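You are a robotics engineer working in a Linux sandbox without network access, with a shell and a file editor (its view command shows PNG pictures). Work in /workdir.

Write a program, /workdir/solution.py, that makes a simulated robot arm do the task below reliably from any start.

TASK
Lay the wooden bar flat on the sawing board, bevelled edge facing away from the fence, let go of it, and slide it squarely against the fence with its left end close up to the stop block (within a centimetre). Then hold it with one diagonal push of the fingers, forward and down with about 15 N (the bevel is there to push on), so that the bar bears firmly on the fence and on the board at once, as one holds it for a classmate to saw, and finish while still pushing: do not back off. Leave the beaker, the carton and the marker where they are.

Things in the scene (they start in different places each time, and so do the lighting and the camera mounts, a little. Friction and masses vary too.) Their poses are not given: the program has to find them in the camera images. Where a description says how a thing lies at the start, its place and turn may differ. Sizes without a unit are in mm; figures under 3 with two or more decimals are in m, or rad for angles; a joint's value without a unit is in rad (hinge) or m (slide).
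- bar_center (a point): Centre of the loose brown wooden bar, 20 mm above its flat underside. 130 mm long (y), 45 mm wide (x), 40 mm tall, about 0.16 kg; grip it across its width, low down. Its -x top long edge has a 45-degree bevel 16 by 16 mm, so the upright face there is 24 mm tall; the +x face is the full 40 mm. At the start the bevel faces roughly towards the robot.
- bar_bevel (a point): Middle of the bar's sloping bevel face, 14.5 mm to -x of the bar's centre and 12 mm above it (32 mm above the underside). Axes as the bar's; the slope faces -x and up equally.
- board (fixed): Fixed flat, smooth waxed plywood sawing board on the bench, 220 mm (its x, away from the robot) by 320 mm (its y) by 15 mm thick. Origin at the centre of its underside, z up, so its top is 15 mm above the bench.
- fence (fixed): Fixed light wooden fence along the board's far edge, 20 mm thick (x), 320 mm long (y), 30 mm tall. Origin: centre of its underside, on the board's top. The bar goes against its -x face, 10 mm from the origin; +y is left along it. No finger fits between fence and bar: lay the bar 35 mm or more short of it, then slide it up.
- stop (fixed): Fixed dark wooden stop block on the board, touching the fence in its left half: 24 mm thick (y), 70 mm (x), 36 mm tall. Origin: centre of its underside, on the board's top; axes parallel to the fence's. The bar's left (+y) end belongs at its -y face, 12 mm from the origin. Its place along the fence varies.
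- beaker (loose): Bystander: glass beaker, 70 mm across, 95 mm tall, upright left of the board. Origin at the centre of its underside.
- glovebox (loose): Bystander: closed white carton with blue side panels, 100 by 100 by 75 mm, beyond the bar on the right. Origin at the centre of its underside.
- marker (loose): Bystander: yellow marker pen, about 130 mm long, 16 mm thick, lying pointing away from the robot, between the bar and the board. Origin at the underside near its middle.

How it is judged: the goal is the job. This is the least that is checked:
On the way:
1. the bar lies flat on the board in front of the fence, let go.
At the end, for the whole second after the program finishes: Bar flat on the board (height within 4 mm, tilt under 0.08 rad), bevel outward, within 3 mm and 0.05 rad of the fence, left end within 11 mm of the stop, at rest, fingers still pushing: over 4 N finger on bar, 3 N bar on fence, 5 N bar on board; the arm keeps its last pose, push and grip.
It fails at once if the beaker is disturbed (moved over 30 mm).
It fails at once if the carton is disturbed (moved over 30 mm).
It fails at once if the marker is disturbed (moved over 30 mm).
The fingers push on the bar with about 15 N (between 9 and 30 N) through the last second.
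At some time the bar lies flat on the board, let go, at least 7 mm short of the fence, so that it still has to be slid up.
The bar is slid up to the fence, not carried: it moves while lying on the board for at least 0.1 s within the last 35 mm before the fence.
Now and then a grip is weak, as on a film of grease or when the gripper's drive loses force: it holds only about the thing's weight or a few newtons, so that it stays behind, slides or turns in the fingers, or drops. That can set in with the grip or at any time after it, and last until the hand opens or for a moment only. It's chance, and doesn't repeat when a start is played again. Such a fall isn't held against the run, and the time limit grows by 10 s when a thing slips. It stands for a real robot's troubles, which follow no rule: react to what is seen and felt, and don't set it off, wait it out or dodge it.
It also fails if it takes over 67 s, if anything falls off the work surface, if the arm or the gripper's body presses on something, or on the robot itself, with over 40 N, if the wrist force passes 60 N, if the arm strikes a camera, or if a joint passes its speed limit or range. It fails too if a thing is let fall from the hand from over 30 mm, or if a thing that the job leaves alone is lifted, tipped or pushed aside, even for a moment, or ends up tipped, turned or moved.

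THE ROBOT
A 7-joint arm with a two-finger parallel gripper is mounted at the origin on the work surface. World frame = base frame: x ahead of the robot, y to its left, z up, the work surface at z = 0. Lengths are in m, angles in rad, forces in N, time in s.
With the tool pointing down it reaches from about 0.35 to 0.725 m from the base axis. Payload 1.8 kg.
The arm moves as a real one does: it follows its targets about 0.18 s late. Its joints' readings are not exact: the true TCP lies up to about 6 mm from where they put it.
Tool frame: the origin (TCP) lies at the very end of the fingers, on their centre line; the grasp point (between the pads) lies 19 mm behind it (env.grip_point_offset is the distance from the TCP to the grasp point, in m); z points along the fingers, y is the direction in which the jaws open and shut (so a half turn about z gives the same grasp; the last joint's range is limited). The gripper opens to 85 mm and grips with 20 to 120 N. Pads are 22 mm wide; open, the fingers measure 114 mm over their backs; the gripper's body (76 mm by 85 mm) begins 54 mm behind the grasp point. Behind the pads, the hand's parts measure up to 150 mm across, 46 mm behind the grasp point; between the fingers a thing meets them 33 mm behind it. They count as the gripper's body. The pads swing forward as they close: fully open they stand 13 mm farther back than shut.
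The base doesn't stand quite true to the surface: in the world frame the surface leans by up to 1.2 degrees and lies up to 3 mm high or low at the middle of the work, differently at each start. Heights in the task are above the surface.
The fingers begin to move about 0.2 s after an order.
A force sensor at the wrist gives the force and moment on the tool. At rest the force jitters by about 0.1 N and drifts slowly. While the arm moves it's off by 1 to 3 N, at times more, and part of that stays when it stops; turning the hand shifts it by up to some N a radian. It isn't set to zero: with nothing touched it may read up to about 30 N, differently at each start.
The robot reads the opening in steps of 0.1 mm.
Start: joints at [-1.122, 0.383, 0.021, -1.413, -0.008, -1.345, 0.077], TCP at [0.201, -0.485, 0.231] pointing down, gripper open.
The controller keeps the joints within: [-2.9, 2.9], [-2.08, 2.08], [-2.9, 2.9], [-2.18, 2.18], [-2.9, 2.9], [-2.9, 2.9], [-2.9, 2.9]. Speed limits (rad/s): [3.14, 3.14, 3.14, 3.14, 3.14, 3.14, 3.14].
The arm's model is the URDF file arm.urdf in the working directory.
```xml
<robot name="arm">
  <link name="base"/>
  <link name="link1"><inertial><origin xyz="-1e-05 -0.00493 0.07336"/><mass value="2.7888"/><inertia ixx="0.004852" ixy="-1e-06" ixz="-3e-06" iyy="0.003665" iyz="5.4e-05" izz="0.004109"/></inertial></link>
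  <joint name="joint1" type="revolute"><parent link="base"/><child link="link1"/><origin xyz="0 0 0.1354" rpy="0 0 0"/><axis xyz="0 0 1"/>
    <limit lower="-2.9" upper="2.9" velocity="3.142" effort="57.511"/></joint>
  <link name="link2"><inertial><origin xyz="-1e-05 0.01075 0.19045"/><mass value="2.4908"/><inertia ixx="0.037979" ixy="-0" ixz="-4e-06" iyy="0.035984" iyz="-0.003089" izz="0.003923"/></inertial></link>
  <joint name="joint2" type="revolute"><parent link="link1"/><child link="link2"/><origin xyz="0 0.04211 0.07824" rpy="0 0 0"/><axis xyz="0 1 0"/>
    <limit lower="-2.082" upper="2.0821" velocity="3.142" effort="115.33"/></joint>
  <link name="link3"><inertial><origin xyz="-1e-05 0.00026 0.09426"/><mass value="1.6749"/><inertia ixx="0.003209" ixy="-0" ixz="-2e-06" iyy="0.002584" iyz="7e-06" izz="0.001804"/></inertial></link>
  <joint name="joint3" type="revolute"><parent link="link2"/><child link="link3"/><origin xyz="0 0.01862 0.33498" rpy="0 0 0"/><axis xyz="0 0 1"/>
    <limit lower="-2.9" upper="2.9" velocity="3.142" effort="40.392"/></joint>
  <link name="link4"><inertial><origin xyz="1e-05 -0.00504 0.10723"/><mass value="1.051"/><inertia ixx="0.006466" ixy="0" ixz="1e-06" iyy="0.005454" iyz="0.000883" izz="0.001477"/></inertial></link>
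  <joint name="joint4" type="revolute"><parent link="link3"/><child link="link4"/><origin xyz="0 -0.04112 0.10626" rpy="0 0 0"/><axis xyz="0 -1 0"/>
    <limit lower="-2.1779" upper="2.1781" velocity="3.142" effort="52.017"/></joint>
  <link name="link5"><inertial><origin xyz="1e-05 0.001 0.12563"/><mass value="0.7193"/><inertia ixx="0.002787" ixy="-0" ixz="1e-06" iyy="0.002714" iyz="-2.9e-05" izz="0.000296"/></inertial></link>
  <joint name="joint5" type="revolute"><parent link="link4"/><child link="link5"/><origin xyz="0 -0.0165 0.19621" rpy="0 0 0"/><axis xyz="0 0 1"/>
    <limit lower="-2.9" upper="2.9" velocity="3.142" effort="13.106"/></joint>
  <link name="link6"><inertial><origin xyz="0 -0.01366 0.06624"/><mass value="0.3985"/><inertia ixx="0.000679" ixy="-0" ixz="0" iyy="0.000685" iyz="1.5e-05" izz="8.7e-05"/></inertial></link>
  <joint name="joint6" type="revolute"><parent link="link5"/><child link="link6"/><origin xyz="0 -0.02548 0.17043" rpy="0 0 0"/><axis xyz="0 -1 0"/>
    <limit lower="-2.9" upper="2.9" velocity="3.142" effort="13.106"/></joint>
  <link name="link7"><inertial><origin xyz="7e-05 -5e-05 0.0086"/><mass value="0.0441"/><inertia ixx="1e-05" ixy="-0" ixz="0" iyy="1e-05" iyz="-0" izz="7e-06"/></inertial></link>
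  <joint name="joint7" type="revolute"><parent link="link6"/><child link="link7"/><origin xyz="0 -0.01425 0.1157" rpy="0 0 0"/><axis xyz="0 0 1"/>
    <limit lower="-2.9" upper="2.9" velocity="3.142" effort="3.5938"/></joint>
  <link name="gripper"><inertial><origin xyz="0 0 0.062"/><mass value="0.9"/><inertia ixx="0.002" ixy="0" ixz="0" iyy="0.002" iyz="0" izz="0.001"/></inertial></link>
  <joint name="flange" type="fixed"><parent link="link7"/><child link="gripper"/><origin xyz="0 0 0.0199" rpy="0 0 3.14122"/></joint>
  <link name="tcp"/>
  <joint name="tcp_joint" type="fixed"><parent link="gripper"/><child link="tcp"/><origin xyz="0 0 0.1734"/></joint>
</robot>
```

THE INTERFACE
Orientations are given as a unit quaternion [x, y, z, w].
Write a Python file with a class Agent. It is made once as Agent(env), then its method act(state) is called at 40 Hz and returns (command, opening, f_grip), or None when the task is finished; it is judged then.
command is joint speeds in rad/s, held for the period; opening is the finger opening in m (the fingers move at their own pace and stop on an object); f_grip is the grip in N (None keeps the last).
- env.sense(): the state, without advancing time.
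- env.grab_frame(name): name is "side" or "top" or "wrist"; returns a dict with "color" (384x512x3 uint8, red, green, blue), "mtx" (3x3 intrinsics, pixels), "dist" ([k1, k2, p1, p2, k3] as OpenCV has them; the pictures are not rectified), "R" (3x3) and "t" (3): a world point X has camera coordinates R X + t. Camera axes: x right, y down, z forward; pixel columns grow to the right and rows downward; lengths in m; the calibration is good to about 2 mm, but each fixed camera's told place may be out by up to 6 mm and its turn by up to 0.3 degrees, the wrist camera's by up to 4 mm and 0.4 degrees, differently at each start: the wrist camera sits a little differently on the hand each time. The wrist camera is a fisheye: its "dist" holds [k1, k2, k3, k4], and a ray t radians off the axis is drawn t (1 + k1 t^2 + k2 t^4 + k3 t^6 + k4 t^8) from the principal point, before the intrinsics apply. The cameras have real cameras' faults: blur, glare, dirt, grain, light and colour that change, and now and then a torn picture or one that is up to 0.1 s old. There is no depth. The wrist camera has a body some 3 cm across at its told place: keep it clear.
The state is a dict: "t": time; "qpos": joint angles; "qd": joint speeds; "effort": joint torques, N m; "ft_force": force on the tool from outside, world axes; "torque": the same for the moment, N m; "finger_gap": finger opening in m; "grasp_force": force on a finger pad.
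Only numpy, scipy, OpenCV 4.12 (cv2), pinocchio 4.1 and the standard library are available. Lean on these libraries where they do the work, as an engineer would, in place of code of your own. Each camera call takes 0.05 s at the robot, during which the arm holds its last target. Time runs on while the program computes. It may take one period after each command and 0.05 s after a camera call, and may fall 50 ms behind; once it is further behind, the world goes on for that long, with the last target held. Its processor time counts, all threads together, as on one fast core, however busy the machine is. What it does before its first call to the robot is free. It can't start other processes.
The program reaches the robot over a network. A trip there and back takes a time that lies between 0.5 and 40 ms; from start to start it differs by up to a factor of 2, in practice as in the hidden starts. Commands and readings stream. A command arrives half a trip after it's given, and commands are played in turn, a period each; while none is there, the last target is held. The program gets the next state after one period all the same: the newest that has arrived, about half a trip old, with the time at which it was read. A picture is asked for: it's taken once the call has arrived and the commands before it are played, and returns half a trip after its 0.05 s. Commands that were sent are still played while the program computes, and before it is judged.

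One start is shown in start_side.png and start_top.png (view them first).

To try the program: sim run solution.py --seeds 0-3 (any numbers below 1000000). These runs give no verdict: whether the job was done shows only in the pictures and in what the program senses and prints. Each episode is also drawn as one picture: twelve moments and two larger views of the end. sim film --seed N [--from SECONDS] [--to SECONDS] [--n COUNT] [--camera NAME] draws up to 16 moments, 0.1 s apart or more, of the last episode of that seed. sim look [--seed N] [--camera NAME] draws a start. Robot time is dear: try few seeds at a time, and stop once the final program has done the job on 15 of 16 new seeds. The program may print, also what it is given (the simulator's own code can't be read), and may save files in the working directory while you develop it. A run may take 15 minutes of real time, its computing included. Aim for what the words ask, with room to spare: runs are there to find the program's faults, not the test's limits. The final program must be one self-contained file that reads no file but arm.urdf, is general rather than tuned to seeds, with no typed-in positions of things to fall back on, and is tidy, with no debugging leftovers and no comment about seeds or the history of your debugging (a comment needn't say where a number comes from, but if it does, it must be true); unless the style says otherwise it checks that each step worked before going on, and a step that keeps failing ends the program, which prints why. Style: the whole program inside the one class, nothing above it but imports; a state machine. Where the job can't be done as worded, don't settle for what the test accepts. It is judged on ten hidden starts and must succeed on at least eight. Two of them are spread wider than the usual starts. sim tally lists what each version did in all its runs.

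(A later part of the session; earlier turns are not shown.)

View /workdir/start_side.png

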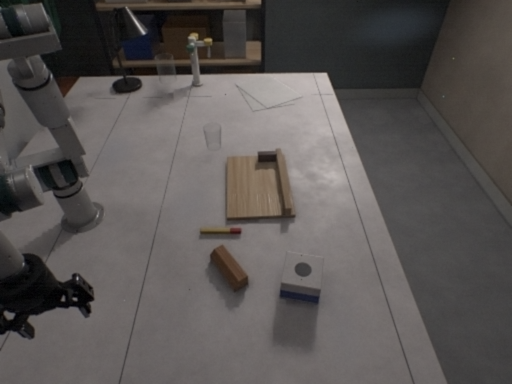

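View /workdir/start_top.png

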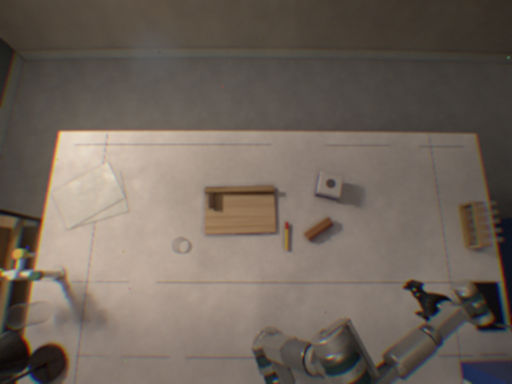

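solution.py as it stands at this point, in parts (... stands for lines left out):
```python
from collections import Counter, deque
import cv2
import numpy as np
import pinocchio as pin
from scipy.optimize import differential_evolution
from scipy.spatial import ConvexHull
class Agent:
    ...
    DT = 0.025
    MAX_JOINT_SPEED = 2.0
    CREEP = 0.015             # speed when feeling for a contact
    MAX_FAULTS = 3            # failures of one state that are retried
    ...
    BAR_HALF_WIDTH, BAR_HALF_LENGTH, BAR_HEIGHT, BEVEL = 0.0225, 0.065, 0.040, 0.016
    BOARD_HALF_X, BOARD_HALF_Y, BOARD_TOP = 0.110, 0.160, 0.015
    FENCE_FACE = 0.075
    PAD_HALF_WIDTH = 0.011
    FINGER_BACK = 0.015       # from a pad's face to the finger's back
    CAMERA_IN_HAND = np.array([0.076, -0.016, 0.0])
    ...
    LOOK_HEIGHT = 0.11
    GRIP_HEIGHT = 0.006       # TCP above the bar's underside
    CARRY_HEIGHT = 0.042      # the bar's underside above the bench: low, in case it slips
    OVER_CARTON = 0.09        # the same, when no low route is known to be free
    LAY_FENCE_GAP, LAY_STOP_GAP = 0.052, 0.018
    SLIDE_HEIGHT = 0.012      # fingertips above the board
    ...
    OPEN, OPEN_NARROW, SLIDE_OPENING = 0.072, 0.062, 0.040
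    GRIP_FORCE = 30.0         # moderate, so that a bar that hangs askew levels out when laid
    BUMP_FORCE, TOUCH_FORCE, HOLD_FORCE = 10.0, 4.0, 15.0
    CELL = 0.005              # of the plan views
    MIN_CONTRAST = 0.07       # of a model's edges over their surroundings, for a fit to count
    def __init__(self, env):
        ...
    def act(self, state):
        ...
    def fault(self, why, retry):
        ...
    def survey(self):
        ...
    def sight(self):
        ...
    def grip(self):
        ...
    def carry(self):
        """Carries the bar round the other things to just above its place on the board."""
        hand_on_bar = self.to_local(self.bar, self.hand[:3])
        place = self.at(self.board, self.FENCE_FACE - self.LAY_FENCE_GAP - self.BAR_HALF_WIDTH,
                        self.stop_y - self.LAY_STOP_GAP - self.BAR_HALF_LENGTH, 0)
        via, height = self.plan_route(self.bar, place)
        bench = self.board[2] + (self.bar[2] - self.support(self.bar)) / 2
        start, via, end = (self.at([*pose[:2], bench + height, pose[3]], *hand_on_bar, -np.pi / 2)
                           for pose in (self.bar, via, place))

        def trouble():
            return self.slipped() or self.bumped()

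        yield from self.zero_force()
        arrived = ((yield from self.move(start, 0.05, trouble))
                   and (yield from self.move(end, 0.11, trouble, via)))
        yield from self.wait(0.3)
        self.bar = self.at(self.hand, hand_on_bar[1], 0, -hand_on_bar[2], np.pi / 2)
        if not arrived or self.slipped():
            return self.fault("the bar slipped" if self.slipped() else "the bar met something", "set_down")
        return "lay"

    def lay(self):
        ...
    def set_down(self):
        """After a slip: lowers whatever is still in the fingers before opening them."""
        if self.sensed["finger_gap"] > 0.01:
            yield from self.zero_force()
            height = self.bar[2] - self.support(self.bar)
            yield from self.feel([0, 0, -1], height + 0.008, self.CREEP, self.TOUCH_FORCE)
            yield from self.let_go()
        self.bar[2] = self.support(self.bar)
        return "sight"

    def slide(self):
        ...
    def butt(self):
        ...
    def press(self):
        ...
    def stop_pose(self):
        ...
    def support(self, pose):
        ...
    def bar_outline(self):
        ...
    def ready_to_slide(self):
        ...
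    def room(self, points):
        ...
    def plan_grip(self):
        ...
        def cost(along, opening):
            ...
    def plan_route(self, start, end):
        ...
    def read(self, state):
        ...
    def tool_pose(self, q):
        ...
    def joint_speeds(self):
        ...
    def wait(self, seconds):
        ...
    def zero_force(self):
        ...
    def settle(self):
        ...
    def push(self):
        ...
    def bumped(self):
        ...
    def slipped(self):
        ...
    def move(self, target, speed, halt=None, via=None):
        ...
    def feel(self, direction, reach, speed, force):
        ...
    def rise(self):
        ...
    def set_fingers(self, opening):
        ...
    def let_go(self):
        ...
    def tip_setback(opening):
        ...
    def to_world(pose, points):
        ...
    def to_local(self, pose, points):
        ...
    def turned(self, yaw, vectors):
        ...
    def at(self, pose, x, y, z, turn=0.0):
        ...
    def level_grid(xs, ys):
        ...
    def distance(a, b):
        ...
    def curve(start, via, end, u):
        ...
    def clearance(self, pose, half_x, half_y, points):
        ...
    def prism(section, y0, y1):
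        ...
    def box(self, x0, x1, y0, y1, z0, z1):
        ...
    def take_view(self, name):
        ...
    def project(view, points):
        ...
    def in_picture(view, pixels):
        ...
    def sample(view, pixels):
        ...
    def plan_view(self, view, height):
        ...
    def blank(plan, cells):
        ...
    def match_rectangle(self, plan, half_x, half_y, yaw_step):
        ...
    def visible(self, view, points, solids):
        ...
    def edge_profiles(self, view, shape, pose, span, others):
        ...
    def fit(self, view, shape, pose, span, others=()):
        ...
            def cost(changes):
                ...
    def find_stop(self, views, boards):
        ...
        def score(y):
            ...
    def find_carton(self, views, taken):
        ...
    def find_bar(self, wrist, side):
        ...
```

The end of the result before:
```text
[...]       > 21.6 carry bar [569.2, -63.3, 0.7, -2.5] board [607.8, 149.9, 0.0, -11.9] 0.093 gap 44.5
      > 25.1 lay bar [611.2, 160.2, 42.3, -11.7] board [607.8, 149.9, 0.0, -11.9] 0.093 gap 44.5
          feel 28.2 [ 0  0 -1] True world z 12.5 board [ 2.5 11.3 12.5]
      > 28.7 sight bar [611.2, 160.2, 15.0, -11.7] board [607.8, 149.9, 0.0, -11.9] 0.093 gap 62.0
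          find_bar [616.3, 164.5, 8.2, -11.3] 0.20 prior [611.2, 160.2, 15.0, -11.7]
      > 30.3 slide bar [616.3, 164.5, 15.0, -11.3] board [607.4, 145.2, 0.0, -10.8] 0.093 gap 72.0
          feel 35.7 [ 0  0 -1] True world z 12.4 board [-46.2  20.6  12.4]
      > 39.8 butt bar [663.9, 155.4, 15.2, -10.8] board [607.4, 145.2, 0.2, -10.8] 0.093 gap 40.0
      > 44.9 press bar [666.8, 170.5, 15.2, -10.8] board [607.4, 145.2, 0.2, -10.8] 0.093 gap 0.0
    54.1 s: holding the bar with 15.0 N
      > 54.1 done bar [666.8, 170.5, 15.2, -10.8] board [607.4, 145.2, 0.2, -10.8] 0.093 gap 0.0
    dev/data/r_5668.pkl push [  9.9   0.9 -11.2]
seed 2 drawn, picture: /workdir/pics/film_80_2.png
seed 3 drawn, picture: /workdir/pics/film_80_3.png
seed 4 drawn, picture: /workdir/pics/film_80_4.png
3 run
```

```bash
cd /workdir; python - <<'E'
s=open('solution.py').read()
a='''        if self.sensed["finger_gap"] > 0.01:
            yield from self.zero_force()
'''
assert a in s
s=s.replace(a,'''        yield from self.zero_force()
        if self.sensed["finger_gap"] > 0.025:     # the bar is nowhere narrower
''')
open('solution.py','w').write(s)
E
sed -n 1,440p solution.py
```

```text
from collections import Counter, deque

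import cv2
import numpy as np
import pinocchio as pin
from scipy.optimize import differential_evolution
from scipy.spatial import ConvexHull


class Agent:
    """Lays the bar on the sawing board, slides it to the fence and the stop, and holds it there.

    A state machine: survey -> sight -> grip -> carry -> lay -> sight -> slide -> butt -> press.
    Each state is a generator that yields once a control period and returns the name of the next
    state. A failed step leads back to sight (through set_down if the bar may still be in the
    fingers), which decides afresh from where the bar lies.

    Poses are [x, y, z, yaw]. A thing's pose is the centre of its underside. The hand always points
    down; its pose is the TCP and the heading of the tool's x axis, the side the camera is on.
    """

    DT = 0.025
    MAX_JOINT_SPEED = 2.0
    CREEP = 0.015             # speed when feeling for a contact
    MAX_FAULTS = 3            # failures of one state that are retried

    # Sizes; those on the board are in the board's frame.
    BAR_HALF_WIDTH, BAR_HALF_LENGTH, BAR_HEIGHT, BEVEL = 0.0225, 0.065, 0.040, 0.016
    BOARD_HALF_X, BOARD_HALF_Y, BOARD_TOP = 0.110, 0.160, 0.015
    FENCE_FACE = 0.075
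    PAD_HALF_WIDTH = 0.011
    FINGER_BACK = 0.015       # from a pad's face to the finger's back
    CAMERA_IN_HAND = np.array([0.076, -0.016, 0.0])

    # Clearances and heights.
    LOOK_HEIGHT = 0.11
    GRIP_HEIGHT = 0.006       # TCP above the bar's underside
    CARRY_HEIGHT = 0.042      # the bar's underside above the bench: low, in case it slips
    OVER_CARTON = 0.09        # the same, when no low route is known to be free
    LAY_FENCE_GAP, LAY_STOP_GAP = 0.052, 0.018
    SLIDE_HEIGHT = 0.012      # fingertips above the board

    # Openings and forces.
    OPEN, OPEN_NARROW, SLIDE_OPENING = 0.072, 0.062, 0.040
    GRIP_FORCE = 30.0         # moderate, so that a bar that hangs askew levels out when laid
    BUMP_FORCE, TOUCH_FORCE, HOLD_FORCE = 10.0, 4.0, 15.0

    CELL = 0.005              # of the plan views
    MIN_CONTRAST = 0.07       # of a model's edges over their surroundings, for a fit to count

    def __init__(self, env):
        self.env = env
        self.model = pin.buildModelFromUrdf("arm.urdf")
        self.data = self.model.createData()
        self.tcp = self.model.getFrameId("tcp")

        w, h, b = self.BAR_HALF_WIDTH, self.BAR_HEIGHT, self.BEVEL
        x, y, top, face = self.BOARD_HALF_X, self.BOARD_HALF_Y, self.BOARD_TOP, self.FENCE_FACE
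        self.bar_shape = [self.prism([(-w, 0), (w, 0), (w, h), (b - w, h), (-w, h - b)],
                                     -self.BAR_HALF_LENGTH, self.BAR_HALF_LENGTH)]
        self.board_shape = [self.box(-x, x, -y, y, 0, top),
                            self.box(face, face + 0.020, -y, y, top, top + 0.030)]
        self.stop_shape = [self.box(face - 0.070, face, 0, 0.024, top, top + 0.036)]
        self.carton_shape = [self.box(-0.05, 0.05, -0.05, 0.05, 0, 0.075)]
        # The bench in front of the robot, as far as it reaches.
        self.grid = self.level_grid(np.arange(0.2, 0.9, self.CELL), np.arange(-0.58, 0.55, self.CELL))

        self.board = self.bar = self.carton = self.marker = None
        self.carton_seen = False
        self.stop_y = None        # the stop's right face, along the board
        self.bar_front = None     # the bar's upright face when it is at the fence, as felt

        self.sensed = self.hand = self.q_target = self.goal = None
        self.play = np.zeros(4)   # read pose less commanded pose at rest: the joints' backlash
        self.forces, self.pad_forces = deque(maxlen=10), deque(maxlen=8)
        self.force_zero = np.zeros(3)
        self.opening = self.OPEN

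        self.states = {"survey": self.survey, "sight": self.sight, "grip": self.grip,
                       "carry": self.carry, "lay": self.lay, "set_down": self.set_down,
                       "slide": self.slide, "butt": self.butt, "press": self.press}
        self.faults = Counter()
        self.state = "survey"
        self.running = self.survey()

    def act(self, state):
        self.read(state)
        while self.state in self.states:
            try:
                next(self.running)
                return self.joint_speeds(), self.opening, self.GRIP_FORCE
            except StopIteration as end:
                self.state = end.value
                if self.state in self.states:
                    self.running = self.states[self.state]()
        return None

    def fault(self, why, retry):
        """Names the state to go on with after a failed step; gives up if it keeps failing."""
        self.faults[self.state] += 1
        giving_up = self.faults[self.state] > self.MAX_FAULTS
        print(f"{self.sensed['t']:.1f} s, {self.state}: {why}; {'giving up' if giving_up else 'trying again'}")
        return "failed" if giving_up else retry

    # ------------------------------------------------------------------ states

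    def survey(self):
        """Finds everything with the fixed cameras while the arm is out of their way."""
        yield from self.wait(0.1)
        views = [self.take_view("top"), self.take_view("side")]
        plans = np.mean([self.plan_view(view, 0.02) for view in views], axis=0)

        rough = self.match_rectangle(plans[0] - plans[2], self.BOARD_HALF_X, self.BOARD_HALF_Y, 0.08)
        boards, contrasts = zip(*[self.fit(view, self.board_shape, rough, [0.02, 0.02, 0.003, 0.08])
                                  for view in views])
        if min(contrasts) < self.MIN_CONTRAST / 2 or self.distance(*boards) > 0.03:
            return self.fault("the board is not seen", "survey")
        self.board = np.mean(boards, axis=0) * [1, 1, 0, 1]     # heights are left to touch
        self.stop_y = self.find_stop(views, boards)

        on_board = self.clearance(self.board, self.BOARD_HALF_X, self.BOARD_HALF_Y, self.grid) < 0.02
        rough = self.match_rectangle(self.blank(plans[0] - plans[1], on_board),
                                     self.BAR_HALF_WIDTH, self.BAR_HALF_LENGTH, 0.13)
        bars, contrasts = zip(*[self.fit(view, self.bar_shape, rough, [0.02, 0.02, 0.003, 0.2])
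                                for view in views])
        if max(contrasts) < self.MIN_CONTRAST:
            return self.fault("the bar is not seen", "survey")
        self.bar = np.average(bars, axis=0, weights=np.maximum(contrasts, 1e-3))

        taken = on_board | (self.clearance(self.bar, self.BAR_HALF_WIDTH, self.BAR_HALF_LENGTH, self.grid) < 0.015)
        plans = np.mean([self.plan_view(view, 0.008) for view in views], axis=0)
        self.marker = self.match_rectangle(self.blank(plans[0] + plans[1] - 2 * plans[2], taken), 0.065, 0.008, 0.13)
        self.carton, contrast = self.find_carton(views, taken)
        self.carton_seen = contrast > self.MIN_CONTRAST
        return "sight"

    def sight(self):
        """Measures the bar from straight above and decides whether to pick it up or slide it."""
        for _ in range(3):
            yield from self.rise()
            over = self.at(self.bar, 0, 0, 0, -np.pi / 2)
            over[:3] = self.to_world(over, -self.CAMERA_IN_HAND)
            over[2] = self.LOOK_HEIGHT
            self.opening = self.OPEN
            yield from self.move(over, 0.3)
            yield from self.settle()
            wrist = self.take_view("wrist")
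            bar, contrast = self.find_bar(wrist, self.take_view("side"))
            if contrast < self.MIN_CONTRAST:
                return self.fault("the bar is not seen", "sight")
            bar[2] = self.support(bar)
            in_sight = self.distance(bar, self.bar) < 0.03
            self.bar = bar
            if in_sight:
                break
        else:
            return self.fault("the sightings of the bar disagree", "sight")

        if self.clearance(self.board, self.BOARD_HALF_X, self.BOARD_HALF_Y, self.bar[:3]) > 0:
            return "grip"
        board, contrast = self.fit(wrist, self.board_shape, self.board, [0.015, 0.015, 0.01, 0.03],
                                   [(self.bar, self.bar_shape), (self.stop_pose(), self.stop_shape)])
        if contrast > self.MIN_CONTRAST:
            self.board = np.r_[board[:2], self.board[2], board[3]]
        return "slide" if self.ready_to_slide() else "grip"

    def grip(self):
        """Grips the bar across its width, low down."""
        along, self.opening = self.plan_grip()
        setback = self.tip_setback(self.opening)
        yield from self.move(self.at(self.bar, 0, along, 0.085, -np.pi / 2), 0.15)
        yield from self.settle()
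        if not (yield from self.move(self.at(self.bar, 0, along, 0.016 - setback, -np.pi / 2), 0.06, self.bumped)):
            return self.fault("the fingers met something on the way down", "sight")
        yield from self.settle()
        # Feel for the surface under the bar, except at close quarters, where the knuckles must stay high.
        reach = 0.035 if self.opening == self.OPEN else 0.004
        if (yield from self.feel([0, 0, -1], reach, self.CREEP, self.TOUCH_FORCE)):
            yield from self.move(self.hand + [0, 0, setback + self.GRIP_HEIGHT, 0], 0.05)
        yield from self.set_fingers(0.0)
        if self.slipped():
            yield from self.let_go()
            return self.fault("no firm grip on the bar", "sight")
        self.bar = self.at(self.hand, along, 0, -self.GRIP_HEIGHT, np.pi / 2)
        return "carry"

    def carry(self):
        """Carries the bar round the other things to just above its place on the board."""
        hand_on_bar = self.to_local(self.bar, self.hand[:3])
        place = self.at(self.board, self.FENCE_FACE - self.LAY_FENCE_GAP - self.BAR_HALF_WIDTH,
                        self.stop_y - self.LAY_STOP_GAP - self.BAR_HALF_LENGTH, 0)
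        via, height = self.plan_route(self.bar, place)
        bench = self.board[2] + (self.bar[2] - self.support(self.bar)) / 2
        start, via, end = (self.at([*pose[:2], bench + height, pose[3]], *hand_on_bar, -np.pi / 2)
                           for pose in (self.bar, via, place))

        def trouble():
            return self.slipped() or self.bumped()

        yield from self.zero_force()
        arrived = ((yield from self.move(start, 0.05, trouble))
                   and (yield from self.move(end, 0.11, trouble, via)))
        yield from self.wait(0.3)
        self.bar = self.at(self.hand, hand_on_bar[1], 0, -hand_on_bar[2], np.pi / 2)
        if not arrived or self.slipped():
            return self.fault("the bar slipped" if self.slipped() else "the bar met something", "set_down")
        return "lay"

    def lay(self):
        """Lowers the bar until the board bears it, and lets go."""
        yield from self.settle()
        excess = self.bar[2] - self.board[2] - self.CARRY_HEIGHT
        if excess > 0.01:
            yield from self.move(self.hand - [0, 0, excess, 0], 0.05, self.bumped)
            yield from self.settle()
        landed = yield from self.feel([0, 0, -1], 0.055, self.CREEP, 2 * self.TOUCH_FORCE)
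        self.bar[2] = self.board[2] + self.BOARD_TOP
        yield from self.let_go()
        return "sight" if landed else self.fault("the bar did not come to rest on the board", "sight")

    def set_down(self):
        """After a slip: lowers whatever is still in the fingers before opening them."""
        yield from self.zero_force()
        if self.sensed["finger_gap"] > 0.025:     # the bar is nowhere narrower
            height = self.bar[2] - self.support(self.bar)
            yield from self.feel([0, 0, -1], height + 0.008, self.CREEP, self.TOUCH_FORCE)
            yield from self.let_go()
        self.bar[2] = self.support(self.bar)
        return "sight"

    def slide(self):
        """Slides the bar to the fence with two fingers set apart, which keep it square."""
        x, y, _ = self.to_local(self.board, self.bar[:3])
        behind = x - self.BAR_HALF_WIDTH - self.PAD_HALF_WIDTH - 0.018
        self.opening = self.SLIDE_OPENING
        yield from self.move(self.at(self.board, behind, y, self.BOARD_TOP + 0.07), 0.2)
        yield from self.settle()
        if not (yield from self.move(self.at(self.board, behind, y, self.BOARD_TOP + 0.013), 0.06, self.bumped)):
            return self.fault("the fingers met something on the way down", "sight")
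        yield from self.settle()
        if not (yield from self.feel([0, 0, -1], 0.035, self.CREEP, self.TOUCH_FORCE)):
            return self.fault("the board was not felt", "sight")
        self.board[2] = self.hand[2] + self.tip_setback(self.opening) - self.BOARD_TOP

        height = self.BOARD_TOP + self.SLIDE_HEIGHT
        home = self.FENCE_FACE - 2 * self.BAR_HALF_WIDTH - self.PAD_HALF_WIDTH
        yield from self.move(self.at(self.board, behind, y, height), 0.04)
        yield from self.settle()
        yield from self.move(self.at(self.board, home - 0.01, y, height), 0.035, self.bumped)
        felt = yield from self.feel(self.turned(self.board[3], [1, 0, 0]), 0.03, self.CREEP, 1.5 * self.TOUCH_FORCE)
        reached = self.to_local(self.board, self.hand[:3])[0]
        self.bar = self.at(self.board, reached + self.PAD_HALF_WIDTH + self.BAR_HALF_WIDTH, y, self.BOARD_TOP)
        self.bar_front = reached + self.PAD_HALF_WIDTH
        yield from self.move(self.at(self.board, reached - 0.014, y, height), 0.05)
        yield from self.wait(0.15)
        if not felt or abs(reached - home) > 0.012:
            return self.fault("the bar did not meet the fence where expected", "sight")
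        return "butt"

    def butt(self):
        """Pushes on the bar's right end until its left end meets the stop."""
        x, y, _ = self.to_local(self.board, self.bar[:3])
        height = self.BOARD_TOP + self.SLIDE_HEIGHT + 0.006
        beside = y - self.BAR_HALF_LENGTH - self.FINGER_BACK - 0.018
        home = self.stop_y - 2 * self.BAR_HALF_LENGTH - self.FINGER_BACK
        self.opening = 0.0
        yield from self.move(self.at(self.board, self.bar_front - self.PAD_HALF_WIDTH - 0.014, beside, height), 0.12)
        yield from self.move(self.at(self.board, x - 0.004, beside, height), 0.08)
        yield from self.settle()
        yield from self.move(self.at(self.board, x - 0.004, home - 0.012, height), 0.035, self.bumped)
        felt = yield from self.feel(self.turned(self.board[3], [0, 1, 0]), 0.045, self.CREEP, self.TOUCH_FORCE)
        reached = self.to_local(self.board, self.hand[:3])[1]
        self.bar = self.at(self.board, x, reached + self.FINGER_BACK + self.BAR_HALF_LENGTH, self.BOARD_TOP)
        yield from self.move(self.at(self.board, x - 0.006, reached - 0.02, height), 0.06)
        yield from self.wait(0.2)
        if not felt or abs(reached - home) > 0.02:
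            return self.fault("the bar did not meet the stop where expected", "sight")
        return "press"

    def press(self):
        """Pushes forward and down on the middle of the bevel, and ends with the force steady."""
        y = self.to_local(self.board, self.bar[:3])[1]
        diagonal = self.turned(self.board[3], np.array([1, 0, -1]) / np.sqrt(2))
        on_bevel = self.at(self.board, self.bar_front + self.BEVEL / 2 - self.PAD_HALF_WIDTH, y,
                           self.BOARD_TOP + self.BAR_HEIGHT - self.BEVEL / 2)
        above = self.hand.copy()
        above[2] = on_bevel[2] + 0.02
        yield from self.move(above, 0.08)
        yield from self.move(on_bevel - np.r_[diagonal, 0] * 0.025, 0.1)
        yield from self.settle()
        yield from self.move(on_bevel - np.r_[diagonal, 0] * 0.008, 0.04)
        yield from self.settle()
        felt = yield from self.feel(diagonal, 0.02, 0.008, self.TOUCH_FORCE)
        if not felt or abs((self.hand - on_bevel)[:3] @ diagonal) > 0.008:
            return self.fault("the bevel was not felt where expected", "sight")

        gains = np.array([8e-4, 12e-4, 4e-4])     # m/s per N along the board's axes; the arm is stiffest in z
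        still = 0.0
        for _ in range(round(10 / self.DT)):
            error = self.HOLD_FORCE * diagonal - self.push()
            if np.linalg.norm(error) < (2.5 if still else 1.3):
                still += self.DT
            else:
                still = 0.0
                self.goal[:3] += self.turned(self.board[3], gains * self.turned(-self.board[3], error)) * self.DT
            if self.distance(self.hand, on_bevel) > 0.012:
                break
            if still > 1.2:
                print(f"{self.sensed['t']:.1f} s: holding the bar with {np.linalg.norm(self.push()):.1f} N")
                return "done"
            yield
        return self.fault("the push did not become steady", "sight")

    # ------------------------------------------------------------------ decisions

    def stop_pose(self):
        return self.at(self.board, 0, self.stop_y, 0)

    def support(self, pose):
        """Height of what lies under a pose: the board or the bench."""
        over_board = self.clearance(self.board, self.BOARD_HALF_X, self.BOARD_HALF_Y, pose[:3]) <= 0
        return self.board[2] + self.BOARD_TOP * over_board

    def bar_outline(self):
        w, l = self.BAR_HALF_WIDTH, self.BAR_HALF_LENGTH
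        return np.array([(x, y, 0) for x in (-w, 0, w) for y in np.linspace(-l, l, 7)])

    def ready_to_slide(self):
        """Whether the bar lies about square, and no more than a little short of the fence and the stop."""
        x, y, _ = self.to_local(self.board, self.to_world(self.bar, self.bar_outline())).T
        fence_gap, stop_gap = self.FENCE_FACE - x.max(), self.stop_y - y.max()
        return abs(self.bar[3] - self.board[3]) < 0.2 and -0.01 < fence_gap < 0.08 and -0.008 < stop_gap < 0.05

    def room(self, points):
        """Distances, seen from above, from points to the carton, to the fence and stop, and to the marker."""
        fence = self.at(self.board, self.FENCE_FACE + 0.010, 0, 0)
        stop = self.at(self.board, self.FENCE_FACE - 0.035, self.stop_y + 0.012, 0)
        return (self.clearance(self.carton, 0.05, 0.05, points),
                np.minimum(self.clearance(fence, 0.010, self.BOARD_HALF_Y, points),
                           self.clearance(stop, 0.035, 0.012, points)),
                self.clearance(self.marker, 0.068, 0.008, points))

    def plan_grip(self):
        """Where along the bar to grip and how wide to open: central and wide, unless things are near."""
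        def cost(along, opening):
            fingers, knuckles = (
                self.to_world(self.bar, [(side * (opening / 2 + out), along + y, 0)
                                         for side in (-1, 1) for y in (-0.018, 0, 0.018)])
                for out in (self.FINGER_BACK, 0.033))
            _, fixtures, marker = self.room(fingers)
            least = min(self.room(knuckles)[0].min(), fixtures.min(), marker.min())
            return max(0.015 - least, 0) + 0.1 * abs(along) + 0.1 * (self.OPEN - opening)

        return min(((along, opening) for along in np.linspace(-0.03, 0.03, 7)
                    for opening in (self.OPEN, self.OPEN_NARROW)), key=lambda grip: cost(*grip))

    def plan_route(self, start, end):
        """Control point and height of a curve that keeps the bar clear of things and off the marker."""
        outline = np.vstack([self.bar_outline(), [(-0.04, 0, 0), (0.04, 0, 0)]])
        share = np.linspace(0, 1, 25)[:, None]
        routes = []
        for dx in np.linspace(-0.15, 0.3, 16):
            for dy in np.linspace(-0.15, 0.15, 5):
                for yaw in (start[3], end[3]):
                    via = np.r_[(start + end)[:3] / 2 + [dx, dy, 0], yaw]
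                    path = self.curve(start, via, end, share)
                    radius = np.hypot(path[:, 0], path[:, 1])
                    if radius.min() < min(0.4, *radius[[0, -1]]) or radius.max() > max(0.72, *radius[[0, -1]]):
                        continue    # out of easy reach
                    swept = self.to_world(path.T[:, :, None], outline)
                    carton, fixtures, marker = (gaps.min(axis=1) for gaps in self.room(swept))
                    tall = np.minimum(carton, fixtures)
                    cost = (np.linalg.norm(np.diff(path[:, :2], axis=0), axis=1).sum()
                            + 100 * np.maximum(0.03 - tall, 0).mean() + 45 * np.maximum(0.02 - marker, 0).mean())
                    routes.append((cost, via, tall.min() > min(0.012, tall[0] - 0.002)))
        _, via, clear = min(routes, key=lambda route: route[0], default=(0, (start + end) / 2, False))
        return via, self.CARRY_HEIGHT if clear and self.carton_seen else self.OVER_CARTON

    # ------------------------------------------------------------------ arm and fingers

    def read(self, state):
        self.sensed = state
        self.forces.append(np.array(state["ft_force"]))
        self.pad_forces.append(state["grasp_force"])
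        tool = self.tool_pose(np.array(state["qpos"]))
        self.hand = np.r_[tool.translation, np.arctan2(tool.rotation[1, 0], tool.rotation[0, 0])]
        if self.goal is None:
            self.q_target, self.goal = np.array(state["qpos"]), self.hand.copy()
        self.hand[3] += 2 * np.pi * round((self.goal[3] - self.hand[3]) / (2 * np.pi))

    def tool_pose(self, q):
        pin.framesForwardKinematics(self.model, self.data, q)
        return self.data.oMf[self.tcp]

    def joint_speeds(self):
        """Speeds that bring the joints' targets to the goal pose; the third joint stays as it is."""
        c, s = np.cos(self.goal[3]), np.sin(self.goal[3])
        rotation = np.array([[c, s, 0], [s, -c, 0], [0, 0, -1.0]])
        q, used = self.q_target.copy(), [0, 1, 3, 4, 5, 6]
        for _ in range(3):
            tool = self.tool_pose(q)
            error = np.r_[self.goal[:3] - tool.translation, pin.log3(rotation @ tool.rotation.T)]
            jac = pin.computeFrameJacobian(self.model, self.data, q, self.tcp, pin.LOCAL_WORLD_ALIGNED)[:, used]
            q[used] += np.linalg.solve(jac.T @ jac + 1e-4 * np.eye(6), jac.T @ error)
            q = np.clip(q, self.model.lowerPositionLimit + 0.02, self.model.upperPositionLimit - 0.02)
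        speeds = (q - self.q_target) / self.DT
        speeds /= max(1.0, abs(speeds).max() / self.MAX_JOINT_SPEED)
        self.q_target += speeds * self.DT
        return speeds

    def wait(self, seconds):
        for _ in range(round(seconds / self.DT)):
            yield

    def zero_force(self):
        yield from self.wait(0.25)
        self.force_zero = np.mean(self.forces, axis=0)

    def settle(self):
        """Lets the free hand come to rest, then zeroes the force and notes the backlash."""
        yield from self.wait(0.25)
        yield from self.zero_force()
        self.play[:3] = (self.hand - self.goal)[:3]

    def push(self):
        """Force that the hand puts on things."""
        return self.force_zero - np.mean(list(self.forces)[-3:], axis=0)

    def bumped(self):
        return np.linalg.norm(self.push()) > self.BUMP_FORCE

    def slipped(self):
        """Whether the fingers have lost the bar's upright faces, or their force on them."""
        return (abs(self.sensed["finger_gap"] - 2 * self.BAR_HALF_WIDTH) > 0.003
                or max(self.pad_forces) < self.GRIP_FORCE / 4)

    def move(self, target, speed, halt=None, via=None):
        """Moves smoothly to a pose at a mean speed. Stops and returns False if halt() comes true."""
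        start, end = self.goal.copy(), target - self.play
        via = (start + end) / 2 if via is None else via - self.play
```

```bash
cd /workdir; python - <<'E'
import glob,pickle,numpy as np
for f in sorted(glob.glob('dev/data/r_*.pkl')):
    L,V=pickle.load(open(f,'rb'))
    g=np.array([l[6] for l in L if l[1]=='slide']); g=g[(g>0.05)&(g<1)]
    p=[(2*l[6])/np.linalg.norm(l[4]) for l in L[-20:] if l[1]=='press']
    print(f[-8:-4],len(g),'slide force %.2f N  mu~%.2f'%(2*np.median(g),2*np.median(g)/1.57),'2*pad/wrist in hold %.2f'%np.mean(p) if p else '')
E
```

```text
0497 67 slide force 0.55 N  mu~0.35 2*pad/wrist in hold 1.00
1039 65 slide force 0.62 N  mu~0.39 2*pad/wrist in hold 1.00
1346 64 slide force 0.40 N  mu~0.25 2*pad/wrist in hold 1.02
1844 66 slide force 0.62 N  mu~0.40 2*pad/wrist in hold 0.99
1885 57 slide force 0.53 N  mu~0.34 2*pad/wrist in hold 1.00
3006 70 slide force 0.42 N  mu~0.27 2*pad/wrist in hold 0.98
3739 71 slide force 0.58 N  mu~0.37 2*pad/wrist in hold 0.00
4994 66 slide force 0.44 N  mu~0.28 2*pad/wrist in hold 1.01
5148 67 slide force 0.35 N  mu~0.22 2*pad/wrist in hold 1.01
5668 74 slide force 0.42 N  mu~0.27 2*pad/wrist in hold 1.02
6334 64 slide force 0.43 N  mu~0.27 2*pad/wrist in hold 0.96
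6903 71 slide force 0.56 N  mu~0.35 2*pad/wrist in hold 0.99
7220 61 slide force 0.48 N  mu~0.31 2*pad/wrist in hold 0.98
8616 64 slide force 0.59 N  mu~0.37 2*pad/wrist in hold 0.99
8819 65 slide force 0.54 N  mu~0.34 2*pad/wrist in hold 0.99
9555 75 slide force 0.47 N  mu~0.30 2*pad/wrist in hold 0.00
9620 68 slide force 0.51 N  mu~0.33 2*pad/wrist in hold 1.00
9647 61 slide force 0.58 N  mu~0.37 2*pad/wrist in hold 1.00
9908 70 slide force 0.51 N  mu~0.32 2*pad/wrist in hold 0.98
9994 63 slide force 0.63 N  mu~0.40 2*pad/wrist in hold 1.02
```

```bash
cd /workdir; python - <<'E'
s=open('solution.py').read()
def R(a,b):
    global s
    assert a in s,a
    s=s.replace(a,b)
R("np.array([1, 0, -1]) / np.sqrt(2))","[np.cos(self.HOLD_SLOPE), 0, -np.sin(self.HOLD_SLOPE)])")
R("""HOLD_FORCE = 10.0, 4.0, 15.0
""","""HOLD_FORCE = 10.0, 4.0, 15.0
    HOLD_SLOPE = np.radians(41)   # a little flatter than the bevel's normal: the board's friction takes a share
""")
R("    FENCE_FACE = 0.075\n","    FENCE_FACE = 0.075        # the fence stands 15 mm in from the board's far edge\n")
open('solution.py','w').write(s)
E
sim run solution.py --seeds 2000-2007
```

```text
seed 2000: ran (41.56 s, 1.06 s of it while the program computed)
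  peaks (forces smoothed over 0.04 s; joint_speed as a share of its limit): {'wrist_N': 15.09, 'joint_speed': 0.66}
  printed:
    40.3 s: holding the bar with 14.9 N
seed 2001: ran (43.71 s, 1.04 s of it while the program computed)
  peaks (forces smoothed over 0.04 s; joint_speed as a share of its limit): {'wrist_N': 14.96, 'joint_speed': 0.66}
  printed:
    42.4 s: holding the bar with 15.4 N
seed 2002: ran (43.33 s, 1.04 s of it while the program computed)
  peaks (forces smoothed over 0.04 s; joint_speed as a share of its limit): {'wrist_N': 14.79, 'joint_speed': 0.65}
  printed:
    42.0 s: holding the bar with 14.9 N
seed 2003: ran (41.93 s, 0.99 s of it while the program computed)
  peaks (forces smoothed over 0.04 s; joint_speed as a share of its limit): {'wrist_N': 15.55, 'joint_speed': 0.6}
  printed:
    40.6 s: holding the bar with 15.1 N
seed 2004: ran (40.93 s, 1.02 s of it while the program computed)
  peaks (forces smoothed over 0.04 s; joint_speed as a share of its limit): {'wrist_N': 15.1, 'joint_speed': 0.61}
  printed:
    39.6 s: holding the bar with 15.1 N
seed 2005: ran (42.63 s, 1.02 s of it while the program computed)
  peaks (forces smoothed over 0.04 s; joint_speed as a share of its limit): {'wrist_N': 15.37, 'joint_speed': 0.61}
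  printed:
    41.3 s: holding the bar with 15.1 N
seed 2006: ran (45.3 s, 0.98 s of it while the program computed)
  peaks (forces smoothed over 0.04 s; joint_speed as a share of its limit): {'wrist_N': 14.67, 'joint_speed': 0.66}
  printed:
    44.0 s: holding the bar with 14.8 N
seed 2007: ran (41.36 s, 1.08 s of it while the program computed)
  peaks (forces smoothed over 0.04 s; joint_speed as a share of its limit): {'wrist_N': 15.17, 'joint_speed': 0.63}
  printed:
    40.1 s: holding the bar with 15.1 N
seed 2000 drawn, picture: /workdir/pics/film_88_2000.png
seed 2001 drawn, picture: /workdir/pics/film_88_2001.png
seed 2002 drawn, picture: /workdir/pics/film_88_2002.png
seed 2003 drawn, picture: /workdir/pics/film_88_2003.png
seed 2004 drawn, picture: /workdir/pics/film_88_2004.png
seed 2005 drawn, picture: /workdir/pics/film_88_2005.png
seed 2006 drawn, picture: /workdir/pics/film_88_2006.png
seed 2007 drawn, picture: /workdir/pics/film_88_2007.png
8 run
```

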